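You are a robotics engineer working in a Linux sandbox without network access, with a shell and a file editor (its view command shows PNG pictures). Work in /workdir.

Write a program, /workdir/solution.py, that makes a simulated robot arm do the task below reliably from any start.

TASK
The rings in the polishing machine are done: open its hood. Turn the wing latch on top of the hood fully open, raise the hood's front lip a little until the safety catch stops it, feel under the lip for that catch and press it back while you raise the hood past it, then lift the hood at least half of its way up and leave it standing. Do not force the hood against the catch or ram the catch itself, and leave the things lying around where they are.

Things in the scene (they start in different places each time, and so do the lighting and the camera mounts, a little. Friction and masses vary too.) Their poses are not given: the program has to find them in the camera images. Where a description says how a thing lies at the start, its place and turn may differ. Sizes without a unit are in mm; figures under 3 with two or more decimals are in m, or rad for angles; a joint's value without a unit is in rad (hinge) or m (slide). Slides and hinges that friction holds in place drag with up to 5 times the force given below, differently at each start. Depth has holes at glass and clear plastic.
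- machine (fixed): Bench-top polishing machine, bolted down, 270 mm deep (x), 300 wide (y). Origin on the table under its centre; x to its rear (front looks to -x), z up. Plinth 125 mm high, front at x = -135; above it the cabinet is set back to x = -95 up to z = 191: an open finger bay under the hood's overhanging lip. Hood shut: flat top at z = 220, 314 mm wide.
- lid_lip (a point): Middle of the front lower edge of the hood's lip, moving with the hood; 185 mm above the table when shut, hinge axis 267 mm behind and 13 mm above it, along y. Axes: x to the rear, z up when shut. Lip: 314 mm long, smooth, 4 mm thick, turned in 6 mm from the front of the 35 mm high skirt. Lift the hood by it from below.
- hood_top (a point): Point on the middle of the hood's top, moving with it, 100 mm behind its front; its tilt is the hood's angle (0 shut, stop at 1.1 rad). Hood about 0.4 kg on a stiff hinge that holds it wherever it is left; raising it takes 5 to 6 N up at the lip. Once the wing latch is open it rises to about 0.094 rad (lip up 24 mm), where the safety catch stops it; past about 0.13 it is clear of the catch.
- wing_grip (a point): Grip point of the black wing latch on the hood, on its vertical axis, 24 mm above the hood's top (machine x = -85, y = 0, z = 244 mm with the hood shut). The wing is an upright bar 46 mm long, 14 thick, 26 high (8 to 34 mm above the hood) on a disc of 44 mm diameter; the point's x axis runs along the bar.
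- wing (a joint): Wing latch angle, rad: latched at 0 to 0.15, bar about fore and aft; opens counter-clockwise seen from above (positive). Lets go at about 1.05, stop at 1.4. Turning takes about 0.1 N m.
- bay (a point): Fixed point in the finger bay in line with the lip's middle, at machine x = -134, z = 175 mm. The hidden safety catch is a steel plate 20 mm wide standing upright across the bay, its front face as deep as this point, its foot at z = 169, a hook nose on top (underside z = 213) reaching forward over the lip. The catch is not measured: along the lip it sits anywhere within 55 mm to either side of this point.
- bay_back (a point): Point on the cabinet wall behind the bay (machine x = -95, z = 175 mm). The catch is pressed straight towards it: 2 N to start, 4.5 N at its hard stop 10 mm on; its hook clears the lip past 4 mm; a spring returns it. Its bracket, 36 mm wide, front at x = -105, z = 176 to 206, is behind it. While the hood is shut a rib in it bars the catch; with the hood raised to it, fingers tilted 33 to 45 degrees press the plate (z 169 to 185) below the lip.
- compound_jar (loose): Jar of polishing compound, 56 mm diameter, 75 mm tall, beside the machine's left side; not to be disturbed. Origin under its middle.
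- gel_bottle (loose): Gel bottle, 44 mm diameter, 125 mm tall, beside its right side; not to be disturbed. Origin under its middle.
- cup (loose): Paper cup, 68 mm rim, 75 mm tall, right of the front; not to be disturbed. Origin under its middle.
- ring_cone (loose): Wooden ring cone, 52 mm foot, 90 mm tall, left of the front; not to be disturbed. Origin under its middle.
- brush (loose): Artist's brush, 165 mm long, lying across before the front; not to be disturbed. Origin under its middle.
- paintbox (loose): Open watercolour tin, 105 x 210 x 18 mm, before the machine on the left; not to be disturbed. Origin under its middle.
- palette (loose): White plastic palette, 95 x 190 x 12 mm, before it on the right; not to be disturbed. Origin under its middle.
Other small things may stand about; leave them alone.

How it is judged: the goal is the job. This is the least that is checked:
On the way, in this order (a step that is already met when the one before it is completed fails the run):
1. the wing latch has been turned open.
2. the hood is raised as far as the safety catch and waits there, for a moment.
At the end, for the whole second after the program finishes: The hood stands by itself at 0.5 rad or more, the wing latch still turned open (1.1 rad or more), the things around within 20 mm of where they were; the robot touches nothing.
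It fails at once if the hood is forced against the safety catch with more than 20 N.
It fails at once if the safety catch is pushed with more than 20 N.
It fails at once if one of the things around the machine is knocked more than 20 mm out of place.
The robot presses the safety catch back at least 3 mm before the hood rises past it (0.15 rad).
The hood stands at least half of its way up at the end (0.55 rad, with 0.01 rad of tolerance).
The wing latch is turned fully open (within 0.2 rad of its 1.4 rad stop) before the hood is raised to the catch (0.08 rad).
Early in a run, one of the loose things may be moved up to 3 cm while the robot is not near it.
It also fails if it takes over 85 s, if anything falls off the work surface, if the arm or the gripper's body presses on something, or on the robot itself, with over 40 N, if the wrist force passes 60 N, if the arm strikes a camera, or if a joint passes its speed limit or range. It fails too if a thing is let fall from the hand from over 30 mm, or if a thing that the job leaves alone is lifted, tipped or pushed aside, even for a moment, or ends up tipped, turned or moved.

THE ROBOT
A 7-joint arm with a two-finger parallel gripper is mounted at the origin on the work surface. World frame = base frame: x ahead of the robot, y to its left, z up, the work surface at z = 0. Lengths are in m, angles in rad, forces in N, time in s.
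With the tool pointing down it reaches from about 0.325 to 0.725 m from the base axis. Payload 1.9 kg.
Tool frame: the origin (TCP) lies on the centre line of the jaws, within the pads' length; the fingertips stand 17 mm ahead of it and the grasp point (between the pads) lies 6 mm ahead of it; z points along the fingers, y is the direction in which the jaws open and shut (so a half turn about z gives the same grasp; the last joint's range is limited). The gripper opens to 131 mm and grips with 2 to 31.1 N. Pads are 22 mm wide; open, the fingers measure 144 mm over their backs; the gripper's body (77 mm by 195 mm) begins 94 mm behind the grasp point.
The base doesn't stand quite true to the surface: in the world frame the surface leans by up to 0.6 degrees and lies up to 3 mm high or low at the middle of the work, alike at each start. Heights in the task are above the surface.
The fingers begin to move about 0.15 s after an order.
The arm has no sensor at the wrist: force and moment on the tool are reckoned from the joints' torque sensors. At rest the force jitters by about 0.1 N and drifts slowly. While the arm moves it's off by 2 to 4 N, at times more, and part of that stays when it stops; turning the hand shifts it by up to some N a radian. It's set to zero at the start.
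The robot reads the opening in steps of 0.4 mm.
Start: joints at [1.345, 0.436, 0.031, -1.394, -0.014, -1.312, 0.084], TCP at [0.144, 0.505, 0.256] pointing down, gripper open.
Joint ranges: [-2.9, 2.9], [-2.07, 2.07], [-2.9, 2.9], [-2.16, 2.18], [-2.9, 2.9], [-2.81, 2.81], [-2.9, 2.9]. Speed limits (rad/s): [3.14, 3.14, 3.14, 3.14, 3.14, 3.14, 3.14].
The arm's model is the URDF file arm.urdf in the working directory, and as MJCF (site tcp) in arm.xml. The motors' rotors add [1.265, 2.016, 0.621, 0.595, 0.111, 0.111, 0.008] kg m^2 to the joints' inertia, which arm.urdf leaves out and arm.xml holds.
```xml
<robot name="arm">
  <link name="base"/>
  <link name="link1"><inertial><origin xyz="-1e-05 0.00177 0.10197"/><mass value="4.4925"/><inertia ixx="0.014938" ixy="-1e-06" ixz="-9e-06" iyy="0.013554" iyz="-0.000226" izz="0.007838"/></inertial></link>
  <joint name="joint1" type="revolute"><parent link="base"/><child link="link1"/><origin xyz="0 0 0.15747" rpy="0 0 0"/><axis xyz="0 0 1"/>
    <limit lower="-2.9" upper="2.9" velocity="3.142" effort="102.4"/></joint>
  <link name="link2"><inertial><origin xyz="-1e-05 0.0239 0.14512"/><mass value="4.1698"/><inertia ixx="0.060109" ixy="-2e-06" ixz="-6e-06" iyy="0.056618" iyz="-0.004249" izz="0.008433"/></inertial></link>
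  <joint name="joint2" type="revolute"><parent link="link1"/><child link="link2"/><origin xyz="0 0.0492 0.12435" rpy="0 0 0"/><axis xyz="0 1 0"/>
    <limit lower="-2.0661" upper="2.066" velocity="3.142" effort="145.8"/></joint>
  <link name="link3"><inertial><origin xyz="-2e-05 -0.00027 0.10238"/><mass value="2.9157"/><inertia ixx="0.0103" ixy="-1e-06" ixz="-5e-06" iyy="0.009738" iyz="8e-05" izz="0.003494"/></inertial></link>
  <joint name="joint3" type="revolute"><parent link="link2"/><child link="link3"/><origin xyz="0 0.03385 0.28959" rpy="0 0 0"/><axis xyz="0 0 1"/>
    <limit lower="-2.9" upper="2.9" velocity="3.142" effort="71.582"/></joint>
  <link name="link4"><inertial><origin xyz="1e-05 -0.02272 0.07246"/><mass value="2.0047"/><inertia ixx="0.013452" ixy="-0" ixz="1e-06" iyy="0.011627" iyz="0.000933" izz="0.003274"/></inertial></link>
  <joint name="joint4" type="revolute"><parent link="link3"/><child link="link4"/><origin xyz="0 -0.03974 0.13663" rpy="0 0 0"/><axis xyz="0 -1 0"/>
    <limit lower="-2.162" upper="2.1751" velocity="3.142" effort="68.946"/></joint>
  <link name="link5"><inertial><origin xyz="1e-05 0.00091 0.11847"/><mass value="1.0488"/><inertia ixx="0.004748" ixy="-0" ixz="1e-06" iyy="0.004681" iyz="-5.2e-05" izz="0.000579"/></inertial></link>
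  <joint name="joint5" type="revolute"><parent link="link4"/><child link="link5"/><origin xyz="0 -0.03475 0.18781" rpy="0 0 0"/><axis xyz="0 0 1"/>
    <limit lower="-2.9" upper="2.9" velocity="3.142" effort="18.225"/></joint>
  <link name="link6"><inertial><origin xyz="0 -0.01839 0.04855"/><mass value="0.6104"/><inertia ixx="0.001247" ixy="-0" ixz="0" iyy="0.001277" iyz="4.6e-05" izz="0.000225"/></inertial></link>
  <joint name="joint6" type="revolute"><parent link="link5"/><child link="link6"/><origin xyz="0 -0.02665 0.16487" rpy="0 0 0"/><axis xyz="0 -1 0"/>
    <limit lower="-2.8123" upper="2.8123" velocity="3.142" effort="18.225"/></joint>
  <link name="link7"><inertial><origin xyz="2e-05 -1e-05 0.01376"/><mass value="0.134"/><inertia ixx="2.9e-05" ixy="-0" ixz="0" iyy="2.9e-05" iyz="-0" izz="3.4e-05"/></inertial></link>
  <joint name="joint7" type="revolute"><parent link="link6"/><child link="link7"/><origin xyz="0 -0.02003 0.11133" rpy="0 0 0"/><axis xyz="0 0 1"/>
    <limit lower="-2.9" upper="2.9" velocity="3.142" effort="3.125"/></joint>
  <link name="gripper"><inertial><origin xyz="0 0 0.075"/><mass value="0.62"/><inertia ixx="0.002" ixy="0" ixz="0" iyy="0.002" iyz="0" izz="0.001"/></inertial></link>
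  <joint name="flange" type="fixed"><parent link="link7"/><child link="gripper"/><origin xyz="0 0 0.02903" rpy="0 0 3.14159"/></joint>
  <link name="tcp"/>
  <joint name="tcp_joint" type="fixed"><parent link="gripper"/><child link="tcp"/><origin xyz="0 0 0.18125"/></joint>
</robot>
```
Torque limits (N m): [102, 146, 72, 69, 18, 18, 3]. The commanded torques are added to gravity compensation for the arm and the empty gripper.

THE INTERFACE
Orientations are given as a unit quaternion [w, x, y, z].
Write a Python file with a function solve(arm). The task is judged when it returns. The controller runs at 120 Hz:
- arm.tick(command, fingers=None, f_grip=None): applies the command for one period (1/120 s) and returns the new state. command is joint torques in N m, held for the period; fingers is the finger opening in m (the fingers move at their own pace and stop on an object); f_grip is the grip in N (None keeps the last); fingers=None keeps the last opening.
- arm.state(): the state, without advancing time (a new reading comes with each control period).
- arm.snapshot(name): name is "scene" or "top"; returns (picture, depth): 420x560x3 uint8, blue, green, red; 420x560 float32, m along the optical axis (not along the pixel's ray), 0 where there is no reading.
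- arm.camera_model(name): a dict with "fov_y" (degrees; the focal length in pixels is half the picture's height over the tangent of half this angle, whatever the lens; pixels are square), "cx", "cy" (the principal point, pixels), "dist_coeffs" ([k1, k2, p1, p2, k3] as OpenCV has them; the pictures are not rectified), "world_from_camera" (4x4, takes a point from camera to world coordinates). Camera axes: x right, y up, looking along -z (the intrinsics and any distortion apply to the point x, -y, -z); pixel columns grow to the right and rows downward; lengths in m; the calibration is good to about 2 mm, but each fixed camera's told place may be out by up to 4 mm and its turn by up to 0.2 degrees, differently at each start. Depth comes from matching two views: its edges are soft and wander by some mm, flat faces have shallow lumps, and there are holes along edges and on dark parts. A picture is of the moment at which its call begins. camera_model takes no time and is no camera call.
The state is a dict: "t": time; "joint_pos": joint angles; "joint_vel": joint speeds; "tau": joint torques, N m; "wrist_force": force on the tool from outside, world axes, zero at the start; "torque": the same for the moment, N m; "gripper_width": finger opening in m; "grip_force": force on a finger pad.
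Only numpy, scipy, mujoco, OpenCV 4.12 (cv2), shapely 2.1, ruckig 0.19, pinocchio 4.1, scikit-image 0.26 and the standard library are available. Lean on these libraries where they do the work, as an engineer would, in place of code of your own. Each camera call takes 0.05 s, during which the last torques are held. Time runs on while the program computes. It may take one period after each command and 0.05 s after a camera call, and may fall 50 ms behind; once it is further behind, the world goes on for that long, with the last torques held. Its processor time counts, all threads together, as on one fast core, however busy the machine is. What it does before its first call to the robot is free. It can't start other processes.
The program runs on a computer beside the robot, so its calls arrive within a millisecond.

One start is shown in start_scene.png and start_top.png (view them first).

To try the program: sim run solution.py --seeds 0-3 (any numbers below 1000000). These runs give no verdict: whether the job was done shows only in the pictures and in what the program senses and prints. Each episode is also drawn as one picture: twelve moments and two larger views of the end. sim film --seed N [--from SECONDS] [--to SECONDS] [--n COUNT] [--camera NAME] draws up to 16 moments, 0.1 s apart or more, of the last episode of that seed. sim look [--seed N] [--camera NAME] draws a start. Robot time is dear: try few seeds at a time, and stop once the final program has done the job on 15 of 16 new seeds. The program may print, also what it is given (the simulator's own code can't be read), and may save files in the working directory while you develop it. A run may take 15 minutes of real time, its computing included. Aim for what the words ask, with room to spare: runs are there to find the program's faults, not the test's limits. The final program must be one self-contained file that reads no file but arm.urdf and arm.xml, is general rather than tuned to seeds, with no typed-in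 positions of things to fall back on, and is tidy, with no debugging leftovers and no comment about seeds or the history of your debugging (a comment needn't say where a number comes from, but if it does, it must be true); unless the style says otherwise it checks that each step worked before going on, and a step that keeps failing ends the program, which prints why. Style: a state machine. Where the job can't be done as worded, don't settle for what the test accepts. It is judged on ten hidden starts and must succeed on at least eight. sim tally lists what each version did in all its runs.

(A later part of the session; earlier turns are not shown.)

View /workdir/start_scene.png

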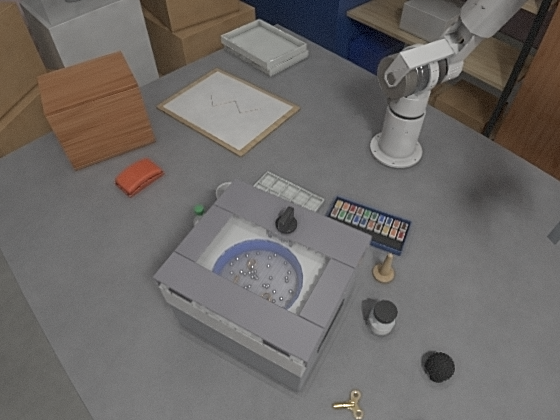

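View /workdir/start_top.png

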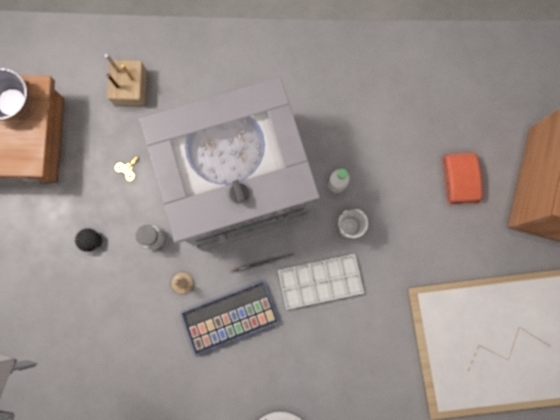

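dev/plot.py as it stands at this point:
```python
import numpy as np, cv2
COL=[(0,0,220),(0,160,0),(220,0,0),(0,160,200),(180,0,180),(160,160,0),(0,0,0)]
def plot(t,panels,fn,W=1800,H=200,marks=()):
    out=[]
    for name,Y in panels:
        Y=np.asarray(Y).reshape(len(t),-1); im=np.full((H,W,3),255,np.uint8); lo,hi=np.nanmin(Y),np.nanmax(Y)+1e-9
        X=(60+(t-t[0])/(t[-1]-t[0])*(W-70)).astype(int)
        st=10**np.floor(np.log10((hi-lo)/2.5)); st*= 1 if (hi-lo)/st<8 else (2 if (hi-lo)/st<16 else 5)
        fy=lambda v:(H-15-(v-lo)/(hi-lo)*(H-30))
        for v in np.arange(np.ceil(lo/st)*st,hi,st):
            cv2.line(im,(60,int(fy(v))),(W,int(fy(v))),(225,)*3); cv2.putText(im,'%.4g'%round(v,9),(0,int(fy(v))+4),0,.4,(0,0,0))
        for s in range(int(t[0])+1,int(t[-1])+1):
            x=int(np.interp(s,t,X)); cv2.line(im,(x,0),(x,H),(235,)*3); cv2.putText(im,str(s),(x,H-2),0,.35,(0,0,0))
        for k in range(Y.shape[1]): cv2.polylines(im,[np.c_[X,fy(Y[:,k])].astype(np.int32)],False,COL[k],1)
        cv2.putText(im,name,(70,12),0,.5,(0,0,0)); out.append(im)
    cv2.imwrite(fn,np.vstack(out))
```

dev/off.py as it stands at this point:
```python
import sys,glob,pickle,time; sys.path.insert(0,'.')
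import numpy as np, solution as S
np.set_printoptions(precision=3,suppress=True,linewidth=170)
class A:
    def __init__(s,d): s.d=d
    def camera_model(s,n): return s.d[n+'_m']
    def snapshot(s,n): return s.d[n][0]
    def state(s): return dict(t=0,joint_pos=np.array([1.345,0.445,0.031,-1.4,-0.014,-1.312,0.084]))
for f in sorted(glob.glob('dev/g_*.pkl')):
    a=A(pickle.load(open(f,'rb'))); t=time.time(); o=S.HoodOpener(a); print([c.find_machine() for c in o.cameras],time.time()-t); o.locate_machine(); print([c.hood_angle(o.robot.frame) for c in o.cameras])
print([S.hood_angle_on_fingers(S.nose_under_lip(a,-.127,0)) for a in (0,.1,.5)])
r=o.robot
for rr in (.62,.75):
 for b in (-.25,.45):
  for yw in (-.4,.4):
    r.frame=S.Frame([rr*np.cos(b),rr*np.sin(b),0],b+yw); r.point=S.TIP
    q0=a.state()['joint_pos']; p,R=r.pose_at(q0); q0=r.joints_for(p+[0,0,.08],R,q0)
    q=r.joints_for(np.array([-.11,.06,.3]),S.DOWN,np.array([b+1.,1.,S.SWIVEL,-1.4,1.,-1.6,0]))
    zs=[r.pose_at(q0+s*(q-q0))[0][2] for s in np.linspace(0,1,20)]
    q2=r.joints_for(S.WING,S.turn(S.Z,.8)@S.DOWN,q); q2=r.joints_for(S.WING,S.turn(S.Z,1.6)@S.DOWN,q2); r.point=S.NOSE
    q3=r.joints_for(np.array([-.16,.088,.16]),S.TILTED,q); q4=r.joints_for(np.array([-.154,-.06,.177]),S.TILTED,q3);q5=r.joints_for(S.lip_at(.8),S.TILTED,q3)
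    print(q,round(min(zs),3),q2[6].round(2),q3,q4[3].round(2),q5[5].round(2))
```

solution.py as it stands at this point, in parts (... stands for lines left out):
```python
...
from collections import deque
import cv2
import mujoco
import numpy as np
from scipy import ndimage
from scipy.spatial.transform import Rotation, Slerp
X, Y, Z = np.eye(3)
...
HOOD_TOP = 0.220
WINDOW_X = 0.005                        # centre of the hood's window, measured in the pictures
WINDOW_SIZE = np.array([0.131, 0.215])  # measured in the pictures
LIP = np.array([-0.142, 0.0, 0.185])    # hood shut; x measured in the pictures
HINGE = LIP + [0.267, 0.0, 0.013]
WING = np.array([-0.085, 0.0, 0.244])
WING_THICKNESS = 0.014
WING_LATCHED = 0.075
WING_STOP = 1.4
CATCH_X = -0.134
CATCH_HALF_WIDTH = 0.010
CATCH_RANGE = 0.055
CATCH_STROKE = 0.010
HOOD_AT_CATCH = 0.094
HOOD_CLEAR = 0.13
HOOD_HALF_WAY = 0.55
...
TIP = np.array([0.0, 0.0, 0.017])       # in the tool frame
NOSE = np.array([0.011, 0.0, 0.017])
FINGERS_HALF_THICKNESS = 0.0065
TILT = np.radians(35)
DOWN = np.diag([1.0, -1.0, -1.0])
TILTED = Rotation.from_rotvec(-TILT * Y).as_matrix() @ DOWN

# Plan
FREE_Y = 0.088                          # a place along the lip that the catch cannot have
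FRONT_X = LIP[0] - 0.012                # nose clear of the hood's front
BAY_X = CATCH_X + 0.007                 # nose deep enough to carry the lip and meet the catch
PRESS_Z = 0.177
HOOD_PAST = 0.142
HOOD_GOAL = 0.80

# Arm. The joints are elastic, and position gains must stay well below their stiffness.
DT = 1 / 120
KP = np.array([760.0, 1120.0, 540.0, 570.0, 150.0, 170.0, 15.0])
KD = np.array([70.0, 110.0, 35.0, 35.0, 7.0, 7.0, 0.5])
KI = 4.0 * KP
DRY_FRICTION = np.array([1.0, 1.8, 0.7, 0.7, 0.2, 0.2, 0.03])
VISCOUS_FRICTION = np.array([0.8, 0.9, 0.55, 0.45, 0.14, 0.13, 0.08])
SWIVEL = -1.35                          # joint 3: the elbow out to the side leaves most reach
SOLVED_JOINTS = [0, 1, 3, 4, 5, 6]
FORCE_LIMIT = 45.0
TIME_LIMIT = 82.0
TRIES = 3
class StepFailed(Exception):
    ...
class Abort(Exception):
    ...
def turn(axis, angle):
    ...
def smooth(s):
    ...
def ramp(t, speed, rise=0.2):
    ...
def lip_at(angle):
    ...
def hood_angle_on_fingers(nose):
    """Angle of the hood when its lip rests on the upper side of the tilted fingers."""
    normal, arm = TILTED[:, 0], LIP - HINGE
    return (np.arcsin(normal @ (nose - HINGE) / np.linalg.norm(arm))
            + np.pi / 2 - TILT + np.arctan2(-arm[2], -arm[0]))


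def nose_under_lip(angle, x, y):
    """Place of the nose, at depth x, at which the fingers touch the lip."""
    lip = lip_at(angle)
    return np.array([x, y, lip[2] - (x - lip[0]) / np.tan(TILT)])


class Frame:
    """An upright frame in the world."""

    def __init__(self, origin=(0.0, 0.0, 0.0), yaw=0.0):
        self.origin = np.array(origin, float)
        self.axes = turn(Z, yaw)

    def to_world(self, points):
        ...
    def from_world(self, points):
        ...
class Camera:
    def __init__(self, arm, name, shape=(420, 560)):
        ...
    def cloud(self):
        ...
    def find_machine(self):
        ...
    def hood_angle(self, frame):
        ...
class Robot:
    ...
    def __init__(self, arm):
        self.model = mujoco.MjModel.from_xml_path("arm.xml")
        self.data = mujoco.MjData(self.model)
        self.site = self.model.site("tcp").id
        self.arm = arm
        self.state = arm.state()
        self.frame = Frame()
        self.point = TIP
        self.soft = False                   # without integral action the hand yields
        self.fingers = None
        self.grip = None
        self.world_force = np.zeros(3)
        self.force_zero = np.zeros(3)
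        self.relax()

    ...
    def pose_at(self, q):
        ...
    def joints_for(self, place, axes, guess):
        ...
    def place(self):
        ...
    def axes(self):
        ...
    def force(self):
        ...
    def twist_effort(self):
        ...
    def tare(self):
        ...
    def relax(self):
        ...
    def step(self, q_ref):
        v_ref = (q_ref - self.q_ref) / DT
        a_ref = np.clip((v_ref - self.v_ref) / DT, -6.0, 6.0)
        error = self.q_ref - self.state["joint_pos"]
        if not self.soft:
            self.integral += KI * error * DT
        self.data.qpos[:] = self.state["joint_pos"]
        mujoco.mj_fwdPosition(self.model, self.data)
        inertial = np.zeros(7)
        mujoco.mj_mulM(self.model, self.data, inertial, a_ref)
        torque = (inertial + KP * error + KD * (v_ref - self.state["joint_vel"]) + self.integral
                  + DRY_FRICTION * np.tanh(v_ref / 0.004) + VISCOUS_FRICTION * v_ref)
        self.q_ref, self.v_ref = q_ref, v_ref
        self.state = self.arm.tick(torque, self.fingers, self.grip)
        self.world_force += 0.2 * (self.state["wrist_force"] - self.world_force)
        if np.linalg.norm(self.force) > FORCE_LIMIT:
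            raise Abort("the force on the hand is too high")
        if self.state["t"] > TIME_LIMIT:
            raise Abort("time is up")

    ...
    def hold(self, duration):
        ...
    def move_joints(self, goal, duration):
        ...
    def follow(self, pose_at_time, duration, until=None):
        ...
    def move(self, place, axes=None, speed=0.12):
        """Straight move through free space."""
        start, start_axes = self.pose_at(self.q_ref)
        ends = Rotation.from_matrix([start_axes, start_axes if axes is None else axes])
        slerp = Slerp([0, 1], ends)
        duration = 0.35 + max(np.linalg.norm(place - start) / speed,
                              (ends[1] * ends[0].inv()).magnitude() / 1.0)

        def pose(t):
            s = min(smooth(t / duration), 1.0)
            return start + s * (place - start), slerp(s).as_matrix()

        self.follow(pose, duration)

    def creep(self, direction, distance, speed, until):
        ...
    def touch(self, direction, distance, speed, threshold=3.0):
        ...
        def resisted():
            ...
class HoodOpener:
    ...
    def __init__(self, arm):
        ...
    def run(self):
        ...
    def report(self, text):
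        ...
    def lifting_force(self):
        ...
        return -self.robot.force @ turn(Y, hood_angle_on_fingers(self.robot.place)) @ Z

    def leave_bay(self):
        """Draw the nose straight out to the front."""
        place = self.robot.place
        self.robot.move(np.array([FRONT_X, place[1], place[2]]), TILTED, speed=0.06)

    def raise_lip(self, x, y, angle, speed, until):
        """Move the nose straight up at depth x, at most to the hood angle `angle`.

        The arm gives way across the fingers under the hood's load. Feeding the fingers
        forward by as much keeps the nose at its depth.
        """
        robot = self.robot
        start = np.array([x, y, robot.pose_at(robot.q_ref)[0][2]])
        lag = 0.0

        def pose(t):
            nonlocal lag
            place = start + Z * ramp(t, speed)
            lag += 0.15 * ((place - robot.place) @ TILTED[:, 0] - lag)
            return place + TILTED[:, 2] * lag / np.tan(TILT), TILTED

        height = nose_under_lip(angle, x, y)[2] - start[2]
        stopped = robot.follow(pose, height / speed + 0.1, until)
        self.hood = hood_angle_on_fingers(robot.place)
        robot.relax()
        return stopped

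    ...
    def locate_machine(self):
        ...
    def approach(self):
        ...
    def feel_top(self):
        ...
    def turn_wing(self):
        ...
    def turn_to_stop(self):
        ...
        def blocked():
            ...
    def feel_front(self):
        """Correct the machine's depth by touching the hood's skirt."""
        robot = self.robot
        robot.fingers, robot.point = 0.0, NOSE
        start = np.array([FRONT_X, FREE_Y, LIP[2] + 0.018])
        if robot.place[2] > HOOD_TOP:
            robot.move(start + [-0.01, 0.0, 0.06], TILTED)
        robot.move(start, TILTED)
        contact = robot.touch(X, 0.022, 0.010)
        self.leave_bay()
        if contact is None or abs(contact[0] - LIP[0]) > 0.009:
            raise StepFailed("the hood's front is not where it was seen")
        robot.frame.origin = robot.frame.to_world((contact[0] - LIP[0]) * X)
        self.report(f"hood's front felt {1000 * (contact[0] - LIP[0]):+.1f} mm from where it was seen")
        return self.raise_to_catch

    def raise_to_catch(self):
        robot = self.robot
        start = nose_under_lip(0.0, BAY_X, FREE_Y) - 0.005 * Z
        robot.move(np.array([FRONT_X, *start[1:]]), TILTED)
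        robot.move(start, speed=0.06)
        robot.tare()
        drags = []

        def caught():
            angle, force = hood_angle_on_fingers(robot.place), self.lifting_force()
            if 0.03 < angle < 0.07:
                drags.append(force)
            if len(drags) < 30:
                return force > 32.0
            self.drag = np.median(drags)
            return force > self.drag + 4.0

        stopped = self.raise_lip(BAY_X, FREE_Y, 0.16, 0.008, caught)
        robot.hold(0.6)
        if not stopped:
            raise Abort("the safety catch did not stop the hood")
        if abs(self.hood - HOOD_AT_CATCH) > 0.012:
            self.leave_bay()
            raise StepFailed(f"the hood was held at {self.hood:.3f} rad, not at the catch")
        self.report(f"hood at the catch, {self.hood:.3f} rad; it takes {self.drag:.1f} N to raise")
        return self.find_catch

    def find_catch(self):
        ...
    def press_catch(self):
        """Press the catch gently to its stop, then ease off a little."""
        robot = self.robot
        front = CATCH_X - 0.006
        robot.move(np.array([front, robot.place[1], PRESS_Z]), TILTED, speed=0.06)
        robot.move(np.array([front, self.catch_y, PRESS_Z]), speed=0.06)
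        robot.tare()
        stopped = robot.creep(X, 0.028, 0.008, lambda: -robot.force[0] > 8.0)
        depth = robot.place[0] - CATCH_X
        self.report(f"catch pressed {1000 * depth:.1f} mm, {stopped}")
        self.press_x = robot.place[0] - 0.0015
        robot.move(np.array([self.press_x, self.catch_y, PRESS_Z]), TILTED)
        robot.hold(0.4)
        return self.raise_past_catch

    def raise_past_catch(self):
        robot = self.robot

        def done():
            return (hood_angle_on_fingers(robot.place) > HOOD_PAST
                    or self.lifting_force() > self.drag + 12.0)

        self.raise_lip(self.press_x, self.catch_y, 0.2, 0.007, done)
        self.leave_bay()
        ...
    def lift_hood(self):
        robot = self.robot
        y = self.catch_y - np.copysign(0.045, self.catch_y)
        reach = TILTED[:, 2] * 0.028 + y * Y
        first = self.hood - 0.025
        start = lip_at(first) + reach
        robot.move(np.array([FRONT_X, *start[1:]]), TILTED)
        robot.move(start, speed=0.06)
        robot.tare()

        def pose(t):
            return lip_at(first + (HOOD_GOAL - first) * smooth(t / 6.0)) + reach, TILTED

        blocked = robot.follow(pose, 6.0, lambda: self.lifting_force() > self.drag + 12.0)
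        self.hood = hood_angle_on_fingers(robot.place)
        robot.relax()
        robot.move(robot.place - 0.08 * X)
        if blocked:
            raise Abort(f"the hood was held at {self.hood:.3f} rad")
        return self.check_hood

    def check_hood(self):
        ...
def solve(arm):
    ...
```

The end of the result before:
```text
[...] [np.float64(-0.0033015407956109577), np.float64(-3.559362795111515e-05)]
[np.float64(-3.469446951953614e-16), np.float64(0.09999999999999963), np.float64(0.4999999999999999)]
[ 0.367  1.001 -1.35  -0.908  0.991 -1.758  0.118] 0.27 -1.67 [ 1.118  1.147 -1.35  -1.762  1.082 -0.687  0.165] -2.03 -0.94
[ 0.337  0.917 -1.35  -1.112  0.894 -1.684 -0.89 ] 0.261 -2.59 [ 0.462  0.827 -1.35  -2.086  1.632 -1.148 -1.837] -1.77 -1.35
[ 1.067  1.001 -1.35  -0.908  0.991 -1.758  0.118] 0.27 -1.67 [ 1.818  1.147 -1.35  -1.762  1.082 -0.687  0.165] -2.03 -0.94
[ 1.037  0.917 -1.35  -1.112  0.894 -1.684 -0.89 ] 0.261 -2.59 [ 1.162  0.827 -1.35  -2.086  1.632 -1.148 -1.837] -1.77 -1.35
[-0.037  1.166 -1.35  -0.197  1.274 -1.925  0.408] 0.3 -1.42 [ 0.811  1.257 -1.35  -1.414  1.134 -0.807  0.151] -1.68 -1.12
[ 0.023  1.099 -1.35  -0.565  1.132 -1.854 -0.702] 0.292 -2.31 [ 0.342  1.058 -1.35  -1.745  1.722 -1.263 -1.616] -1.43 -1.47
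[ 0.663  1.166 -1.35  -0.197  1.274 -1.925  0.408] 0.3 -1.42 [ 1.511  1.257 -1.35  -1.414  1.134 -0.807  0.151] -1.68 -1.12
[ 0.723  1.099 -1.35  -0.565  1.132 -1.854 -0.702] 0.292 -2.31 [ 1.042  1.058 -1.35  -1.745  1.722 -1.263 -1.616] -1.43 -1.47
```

```bash
cd /workdir; cat > dev/off2.py <<'E'
exec(open('dev/off.py').read().split("for f in sorted")[0])
a=A(pickle.load(open(glob.glob('dev/g_*.pkl')[0],'rb'))); r=S.Robot(a)
for sw in (-1.35,-1,-.5,0,.5):
  for z in (.28,.30):
    q=np.array([-sw*.7,.8,sw,-1.2,-sw*.7,-1.5,0]); o=[]
    for x in np.arange(.55,.75,.005):
        try: q=r.joints_for(np.array([x,0,z]),S.DOWN,q); o.append((x,q[3]))
        except S.Abort: break
    print(sw,z,np.round(o[-1],3),np.round(o[18],3))
E
python3 dev/off2.py
```

```text
-1.35 0.28 [0.715 0.184] [ 0.64  -0.544]
-1.35 0.3 [0.705 0.177] [ 0.64  -0.482]
-1 0.28 [0.71  0.104] [ 0.64  -0.568]
-1 0.3 [0.7 0.1] [ 0.64  -0.504]
-0.5 0.28 [0.705 0.041] [ 0.64  -0.646]
-0.5 0.3 [0.695 0.037] [ 0.64  -0.579]
0 0.28 [ 0.7   -0.177] [ 0.64  -0.771]
0 0.3 [ 0.69  -0.178] [ 0.64  -0.703]
0.5 0.28 [ 0.705 -0.262] [ 0.64 -0.92]
0.5 0.3 [ 0.695 -0.265] [ 0.64  -0.853]
```

```bash
cd /workdir; cat > dev/go.sh <<'E'
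cd /workdir; cat solution.py dev/wrap.txt > dev/trial.py; sim run dev/trial.py --seeds $1
E
cat > dev/pl.py <<'E'
import sys,glob,os; sys.path.insert(0,'dev'); sys.path.insert(0,'.')
from plot import *; import pickle, solution as S
f=sys.argv[1] if sys.argv[1]!='-' else max(glob.glob('dev/L_*.pkl'),key=os.path.getmtime)
L=pickle.load(open(f,'rb'))
if len(sys.argv)>2: L=L[(L[:,0]>float(sys.argv[2]))&(L[:,0]<float(sys.argv[3]))]
t=L[:,0]; k=lambda i:1000*L[:,[1+i,4+i]]
ang=np.nan_to_num([S.hood_angle_on_fingers(p) for p in L[:,1:4]])
plot(t,[('x',k(0)),('y',k(1)),('z',k(2)),('err',1000*(L[:,4:7]-L[:,1:4])),('F',L[:,7:10]),('hood',ang),('w',L[:,10]*1000),('twist,yaw',L[:,11:13])],'dev/a.png',H=220)
E
bash dev/go.sh 0; python3 dev/pl.py -
```

View /workdir/dev/a.png

```text
seed 0: ran (45.61 s)
  peaks (forces smoothed over 0.04 s; joint_speed as a share of its limit): {'wrist_N': 44.19, 'joint_speed': 0.51}
  printed:
      0.0 s  machine at [ 0.7176 -0.0523  0.0039], yaw -0.357
      6.2 s  hood's top felt -0.7 mm from where it was seen
     13.2 s  wing turned to its stop at 1.41 rad
     18.2 s  hood's front felt +0.9 mm from where it was seen
     23.8 s  hood at the catch, 0.098 rad; it takes 10.2 N to raise
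     26.6 s  catch felt at y = +46.3 mm
     30.4 s  catch pressed 10.5 mm, True
     34.7 s  hood past the catch, 0.142 rad
     44.3 s  hood stands at 0.7913970697382399 rad
    /workdir/dev/L_7626038672.pkl
seed 0 drawn, picture: /workdir/pics/film_8_0.png
1 run
/workdir/solution.py:98: RuntimeWarning: invalid value encountered in arcsin
  return (np.arcsin(normal @ (nose - HINGE) / np.linalg.norm(arm))
```

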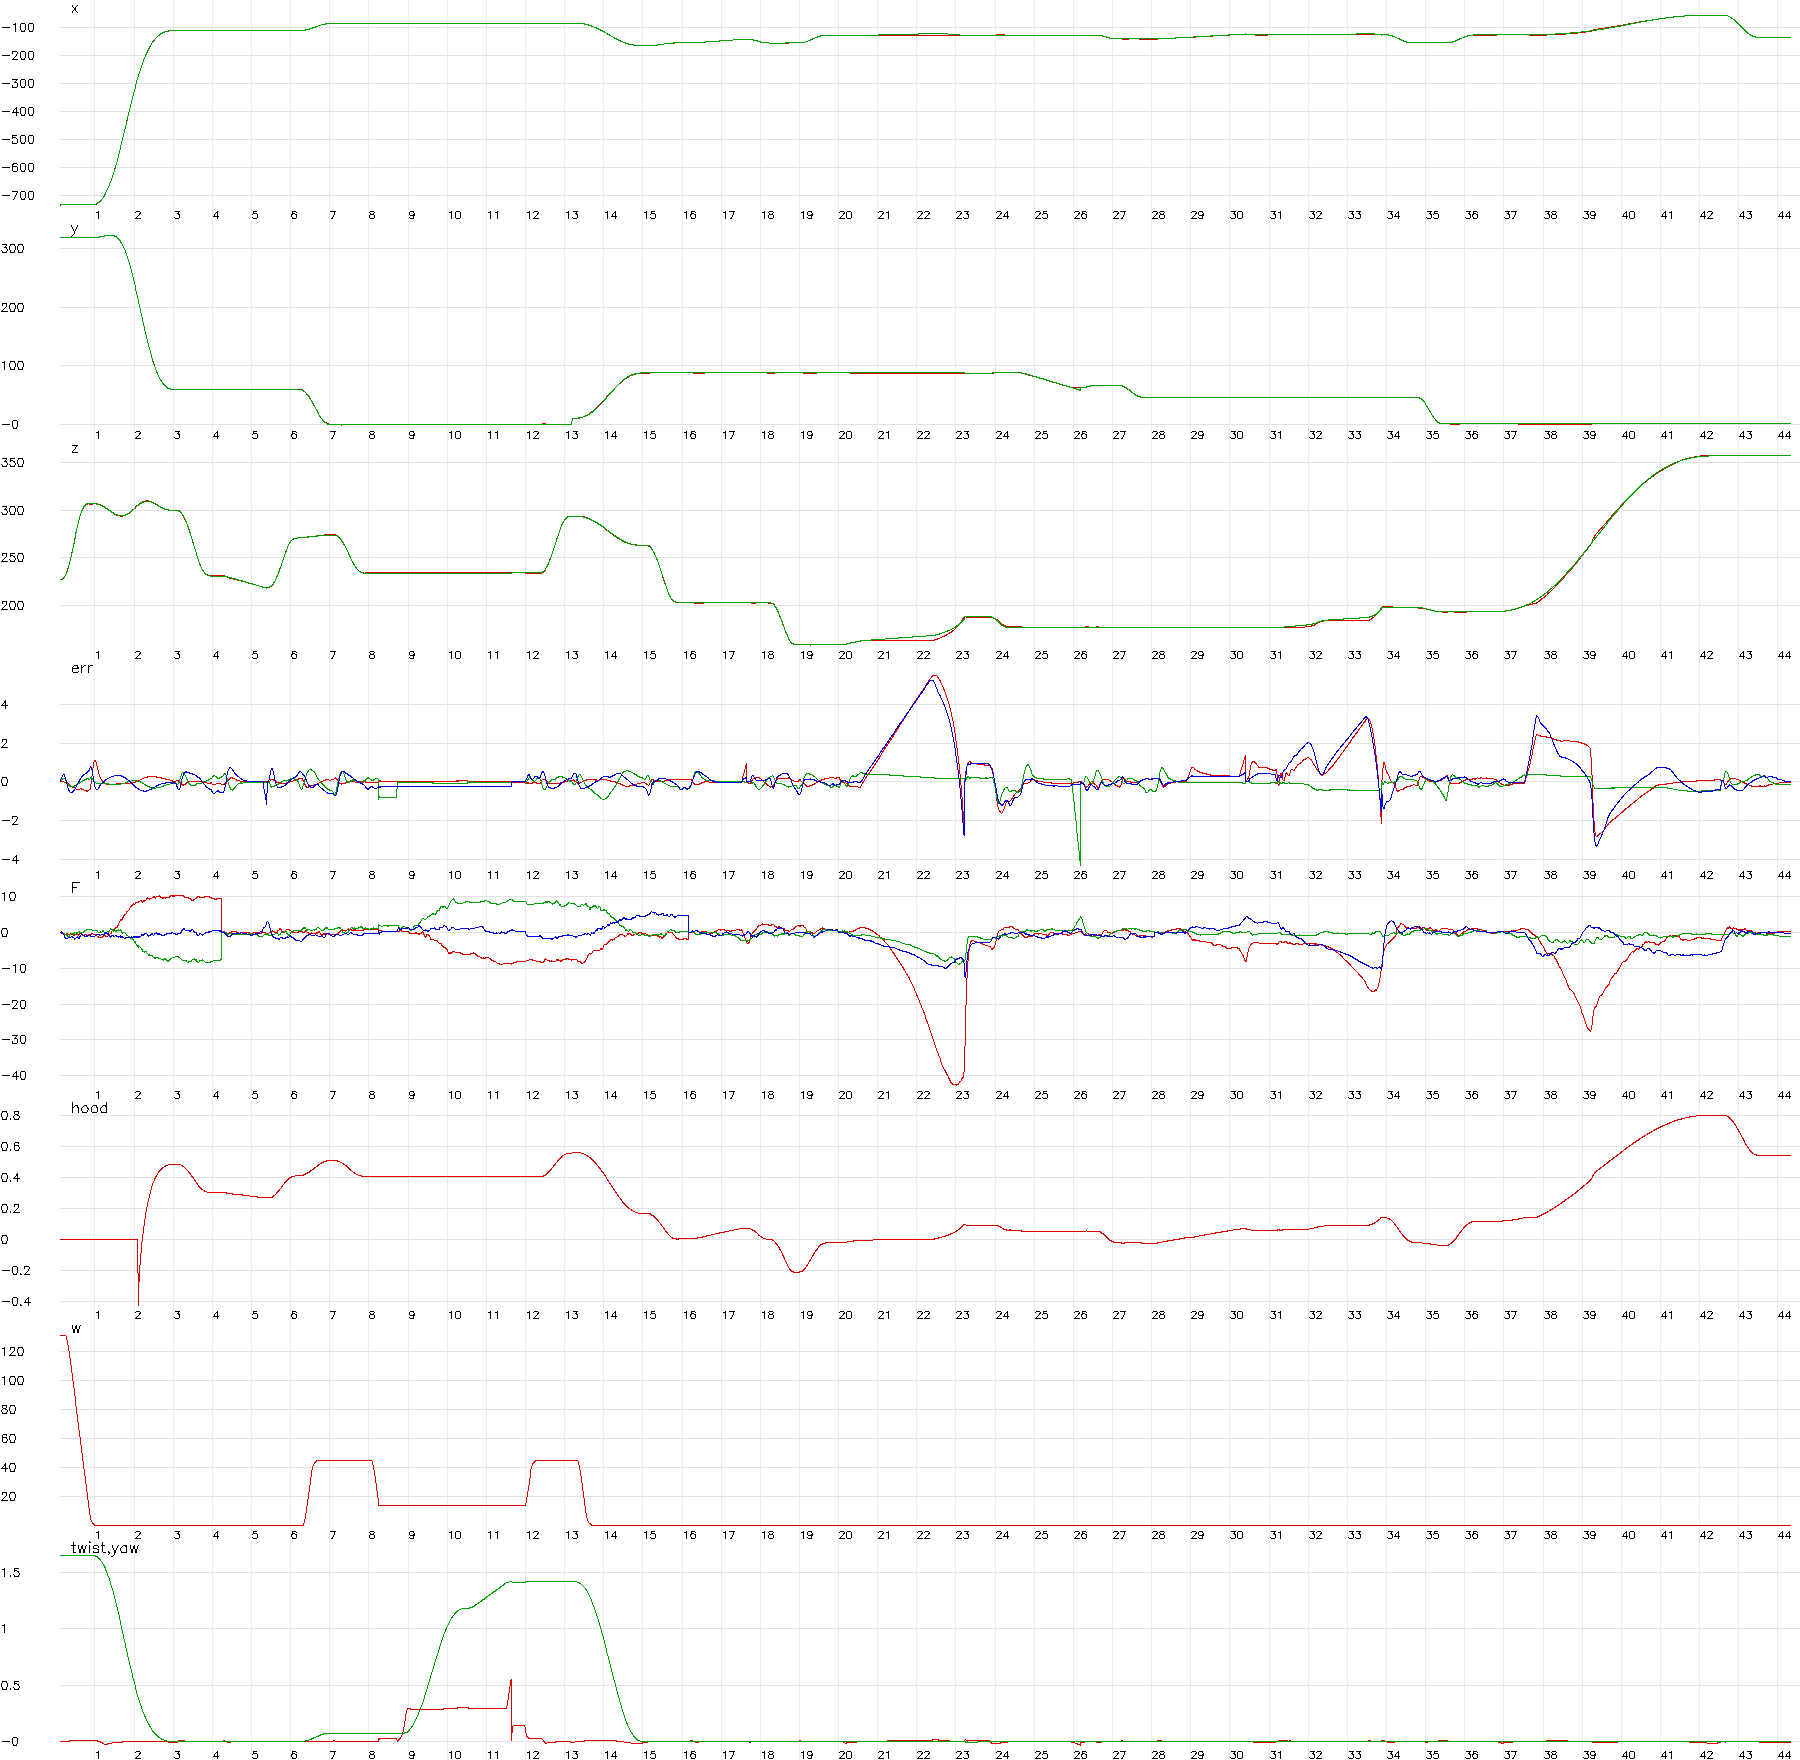

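```bash
cd /workdir; cat > dev/mysim.py <<'E'
"""Own rough model of the cell (elastic joints, hood, catch, shut fingers) for the bay states."""
import sys; sys.path.insert(0,'.'); sys.path.insert(0,'dev')
import numpy as np, mujoco, re, solution as S, pickle
K=[1900,2800,1360,1420,380,420,100]; B=[1.27,2.02,.621,.595,.111,.111,.00833]; FC=np.array([1.03,1.86,.7,.71,.21,.215,.033]); FV=[.77,.93,.575,.46,.146,.13,.08]
class Arm:
  def __init__(s,org,yaw,drag=6,mu=.9,cy=0.,fs=1.,seed=0,hood=0.):
    x=re.sub(r'armature="[^"]*"','',open('arm.xml').read())
    x=x.replace('<site name="tcp"',f'<geom name="f" type="box" size=".011 .0065 .05" pos="0 0 .14825" contype="1" conaffinity="0" friction="{mu}" priority="1" solref=".004 1"/><site name="tcp"')
    mot=''.join(f'<body pos="0 0 {-i-1}"><joint name="m{i}" armature="{B[i]}" damping="{FV[i]}" frictionloss="{FC[i]*fs}" solreffriction=".004 1" solimpfriction=".99 .99 .001"/><inertial pos="0 0 0" mass="1e-3" diaginertia="1e-6 1e-6 1e-6"/></body>' for i in range(7))
    mach=f'''<body pos="{org[0]} {org[1]} {org[2]}" euler="0 0 {yaw}">
<body pos=".125 0 .198" gravcomp="1"><joint name="hood" axis="0 1 0" range="0 1.1" frictionloss="{drag*.267}" solreffriction=".004 1" solimpfriction=".9999 .9999 .001" armature=".01"/><inertial pos="-.13 0 .02" mass=".4" diaginertia=".003 .003 .003"/>
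<geom name="lip" type="box" size=".003 .157 .002" pos="-.264 0 -.011" contype="2" conaffinity="1"/><geom type="box" size=".001 .157 .0175" pos="-.266 0 .0045" contype="0" conaffinity="1"/></body>
<body pos="-.134 {cy} 0"><joint name="c" type="slide" axis="1 0 0" range="0 .01" stiffness="250" springref="-.008" damping="3" armature=".2" solreflimit=".004 1"/><inertial pos="0 0 .19" mass=".03" diaginertia="1e-5 1e-5 1e-5"/>
<geom name="pl" type="box" size=".0015 .01 .025" pos=".0015 0 .194" contype="0" conaffinity="1"/><geom name="hook" type="box" size=".003 .01 .003" pos="-.003 0 .216" contype="0" conaffinity="3" solref=".003 1" friction=".2"/></body></body>'''
    x=x.replace('</worldbody>',mot+mach+'</worldbody><option timestep="0.000520833333" integrator="implicitfast" cone="elliptic" impratio="10"/><tendon>'+''.join(f'<fixed stiffness="{K[i]}" damping="{K[i]*.0005}" springlength="0"><joint joint="joint{i+1}" coef="1"/><joint joint="m{i}" coef="-1"/></fixed>' for i in range(7))+'</tendon>')
    x=x.replace('<joint name="joint7"','<joint armature=".001" name="joint7"')
    s.m=mujoco.MjModel.from_xml_string(x); s.d=mujoco.MjData(s.m); s.rng=np.random.default_rng(seed); s.n=np.zeros(3); s.F=np.zeros(3); s.peak=np.zeros(3); s.minpress=1; s.d.qpos[14]=hood
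    s.g=mujoco.MjModel.from_xml_path('arm.xml'); s.gd=mujoco.MjData(s.g); s.u=np.zeros(7); s.log=[]
  def grav(s):
    s.gd.qpos[:]=s.d.qpos[:7]; mujoco.mj_forward(s.g,s.gd); return s.gd.qfrc_bias.copy()
  def put(s,q): s.d.qpos[:7]=q; s.d.qpos[7:14]=q+s.grav()/K
  def state(s): return dict(t=s.d.time,joint_pos=s.d.qpos[:7].copy(),joint_vel=s.d.qvel[7:14]+s.rng.normal(0,4e-4,7),wrist_force=s.F+s.n,gripper_width=0.)
  def tick(s,u,f=None,g=None):
    G=s.grav()
    for i in range(16):
        s.d.qfrc_applied[7:14]=(s.u if i<5 else u)+G; mujoco.mj_step(s.m,s.d)
    s.u=u; F=np.zeros(3); hk=0; cf=np.zeros(3); w=np.zeros(6)
    for i,c in enumerate(s.d.contact):
        mujoco.mj_contactForce(s.m,s.d,i,w); fw=c.frame.reshape(3,3).T@w[:3]; n=[s.m.geom(k).name for k in c.geom]
        if 'f' in n:
            F+=fw*(1 if n[1]=='f' else -1)
            if 'pl' in n or 'hook' in n: cf+=fw
        else: hk+=w[0]
    s.F+=.4*(F-s.F); s.n=.9*s.n+s.rng.normal(0,.25,3); s.peak=np.maximum(s.peak,[np.linalg.norm(s.F),hk,np.linalg.norm(cf)])
    if .1<s.d.qpos[14]<.13 and abs(s.d.qvel[14])>.005: s.minpress=min(s.minpress,s.d.qpos[15])
    return s.state()
class Cam:
  def __init__(s,arm,n): s.arm=arm
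  def hood_angle(s,f): return s.arm.d.qpos[14]
S.Camera=Cam
def run(r=.68,yaw=0.,plot=False,dx=0,**k):
    a=Arm([r,0,0],yaw,**k); o=S.HoodOpener(a); R=o.robot; R.frame=S.Frame([r+dx,0,0],yaw); R.point=S.NOSE
    a.put(R.joints_for(np.array([S.FRONT_X,S.FREE_Y,.2]),S.TILTED,np.array([1,1,S.SWIVEL,-1.7,1.2,-.8,-.5]))); R.state=a.state(); R.relax()
    L=[]; st=R.step
    def step(q):
        st(q); s=R.state; p,Rm=R.pose_at(s['joint_pos']); L.append(np.r_[s['t'],p,R.pose_at(R.q_ref)[0],R.force,a.d.qpos[15],0,a.d.qpos[14]])
    R.step=step; msgs=[]; o.report=msgs.append; o.locate_machine=o.feel_front
    try: o.run()
    except S.Abort as e: msgs.append('ABORT '+str(e))
    print(r,yaw,k,'t %.1f hood %.2f'%(a.d.time,a.d.qpos[14]),'peak wrist/hook/catch',a.peak.round(1),'minpress %.1f'%(a.minpress*1e3),[m for m in msgs if 'ABORT' in m or 'failed' in m or 'at the catch' in m])
    if plot: pickle.dump(np.array(L),open('dev/L_my.pkl','wb'))
if __name__=="__main__":
    run(plot=True)
    for kw in [dict(drag=15),dict(drag=28),dict(mu=.3),dict(mu=1.3),dict(drag=25,mu=.4),dict(r=.63,yaw=.3,cy=-.055,drag=20),dict(r=.63,yaw=-.3,cy=.055,fs=1.4),dict(r=.74,yaw=-.3,cy=-.055,fs=.7),dict(r=.74,yaw=.3,cy=.03,drag=20)]: run(**kw)
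E
python3 - <<'E'
s=open('/workdir/solution.py').read()
def rep(a,b):
    global s
    assert s.count(a)==1,a
    s=s.replace(a,b)
def between(a,b,new):
    global s
    i=s.index(a); j=s.index(b,i); s=s[:i]+new+s[j:]
between('def nose_under_lip','class Frame','''def nose_under_lip(angle, reach, y):
    """Place of the nose when the fingers touch the lip and reach that far past it."""
    return lip_at(angle) + reach * TILTED[:, 2] + y * Y


''')
rep('PRESS_Z = 0.177','''REACH = (BAY_X - LIP[0]) / np.sin(TILT)  # how far the fingers then reach past the lip
PRESS_Z = 0.177
LIFT_DIRECTION = Rotation.from_rotvec(np.radians(30) * Y).apply(Z)
LIFT_STIFFNESS = 400.0                  # N per rad that the hood lags behind''')
rep('''        self.fingers = None
''','''        self.push = np.zeros(3)             # force to exert on top of the servo's
        self.fingers = None
''')
rep('''        torque = (inertial''','''        jacobian = np.zeros((3, 7))
        mujoco.mj_jacSite(self.model, self.data, jacobian, None, self.site)
        torque = (jacobian.T @ self.frame.axes @ self.push
                  + inertial''')
between('    def raise_lip','    # States','''    def raise_lip(self, reach, y, rate, until):
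        """Carry the lip along its arc at `rate` (rad/s) until `until(angle)` holds.

        The lip sticks on the sloping fingers, so a position servo would wedge them against
        the hinge. Instead the servo only keeps the hand on the arc, wherever the hood is, and
        the lifting is done by a force of fixed direction that grows as the hood lags.
        """
        robot = self.robot
        wanted = guided = hood_angle_on_fingers(robot.pose_at(robot.q_ref)[0])
        now_rate = 0.0
        robot.soft = True
        while not until(angle := hood_angle_on_fingers(robot.place)):
            now_rate += np.clip(rate(angle) - now_rate, -0.15 * DT, 0.15 * DT)
            wanted += now_rate * DT
            guided += (now_rate + (angle - guided) / 0.06) * DT
            robot.push = LIFT_STIFFNESS * (wanted - guided) * LIFT_DIRECTION
            robot.step(robot.joints_for(nose_under_lip(guided, reach, y), TILTED, robot.q_ref))
        self.hood = angle
        for share in np.linspace(0.85, 0.0, 30):
            robot.push = robot.push * share
            robot.hold(DT)
        robot.soft = False
        robot.relax()

''')
rep('''nose_under_lip(0.0, BAY_X, FREE_Y) - 0.005 * Z''','nose_under_lip(-0.02, REACH, FREE_Y)')
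between('        def caught():','        if abs(self.hood - HOOD_AT','''        def caught(angle):
            force = self.lifting_force()
            if 0.03 < angle < 0.07:
                drags.append(force)
            if len(drags) < 30:
                return force > 36.0
            self.drag = np.median(drags)
            return force > self.drag + 4.0 or angle > HOOD_CLEAR

        self.raise_lip(REACH, FREE_Y, lambda angle: 0.03, caught)
        robot.hold(0.6)
''')
rep('robot.place[0] - 0.0015','robot.place[0] - 0.002')
between('        def done():','        self.leave_bay()','''        reach = (self.press_x - lip_at(HOOD_AT_CATCH)[0]) / np.sin(TILT)
        self.raise_lip(reach, self.catch_y, lambda angle: 0.03,
                       lambda angle: angle > HOOD_PAST or self.lifting_force() > self.drag + 12.0)
''')
between('        reach = TILTED[:, 2] * 0.028','        robot.move(np.array([FRONT_X, *start','''        start = nose_under_lip(self.hood - 0.025, REACH, y)
''')
between('''        def pose(t):
            return lip_at''','        robot.move(robot.place - 0.08','''        self.raise_lip(REACH, y, lambda angle: 0.05 if angle < 0.18 or angle > HOOD_GOAL - 0.08 else 0.16,
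                       lambda angle: angle > HOOD_GOAL or self.lifting_force() > self.drag + 12.0)
''')
rep('if blocked:','if self.hood < HOOD_GOAL:')
open('/workdir/solution.py','w').write(s)
E
time python3 dev/mysim.py; python3 dev/pl.py dev/L_my.pkl
```

View /workdir/dev/a.png

```text
0.68 0.0 {} t 34.7 hood 0.81 peak wrist/hook/catch [17.5  5.9 10.8] minpress 8.1 ['hood at the catch, 0.091 rad; it takes 6.3 N to raise']
0.68 0.0 {'drag': 15} t 36.9 hood 0.80 peak wrist/hook/catch [27.   7.9 13.1] minpress 8.2 ['hood at the catch, 0.091 rad; it takes 15.6 N to raise']
0.68 0.0 {'drag': 28} t 40.1 hood 0.81 peak wrist/hook/catch [41.6  8.  12.1] minpress 8.1 ['hood at the catch, 0.091 rad; it takes 29.1 N to raise']
0.68 0.0 {'mu': 0.3} t 34.6 hood 0.81 peak wrist/hook/catch [16.3  5.9 10.5] minpress 7.9 ['hood at the catch, 0.091 rad; it takes 6.5 N to raise']
0.68 0.0 {'mu': 1.3} t 34.8 hood 0.81 peak wrist/hook/catch [18.6  5.9 13.5] minpress 8.3 ['hood at the catch, 0.091 rad; it takes 6.3 N to raise']
0.68 0.0 {'drag': 25, 'mu': 0.4} t 28.6 hood 0.09 peak wrist/hook/catch [42.4 26.7 26.6] minpress 1000.0 ['hood at the catch, 0.091 rad; it takes 26.2 N to raise', 'ABORT the hood was held at 0.092 rad']
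0.63 0.3 {'cy': -0.055, 'drag': 20} t 40.8 hood 0.80 peak wrist/hook/catch [30.9  6.4 11.2] minpress 8.6 ['hood at the catch, 0.091 rad; it takes 20.7 N to raise']
0.63 -0.3 {'cy': 0.055, 'fs': 1.4} t 32.1 hood 0.81 peak wrist/hook/catch [16.   5.9 11.8] minpress 8.2 ['hood at the catch, 0.091 rad; it takes 6.6 N to raise']
0.74 -0.3 {'cy': -0.055, 'fs': 0.7} t 37.8 hood 0.81 peak wrist/hook/catch [15.3  5.9 12.2] minpress 8.5 ['hood at the catch, 0.091 rad; it takes 6.6 N to raise']
0.74 0.3 {'cy': 0.03, 'drag': 20} t 36.6 hood 0.80 peak wrist/hook/catch [30.9  7.7 11.5] minpress 8.5 ['hood at the catch, 0.091 rad; it takes 20.8 N to raise']

real	0m35.100s
user	0m35.452s
sys	0m0.132s
```

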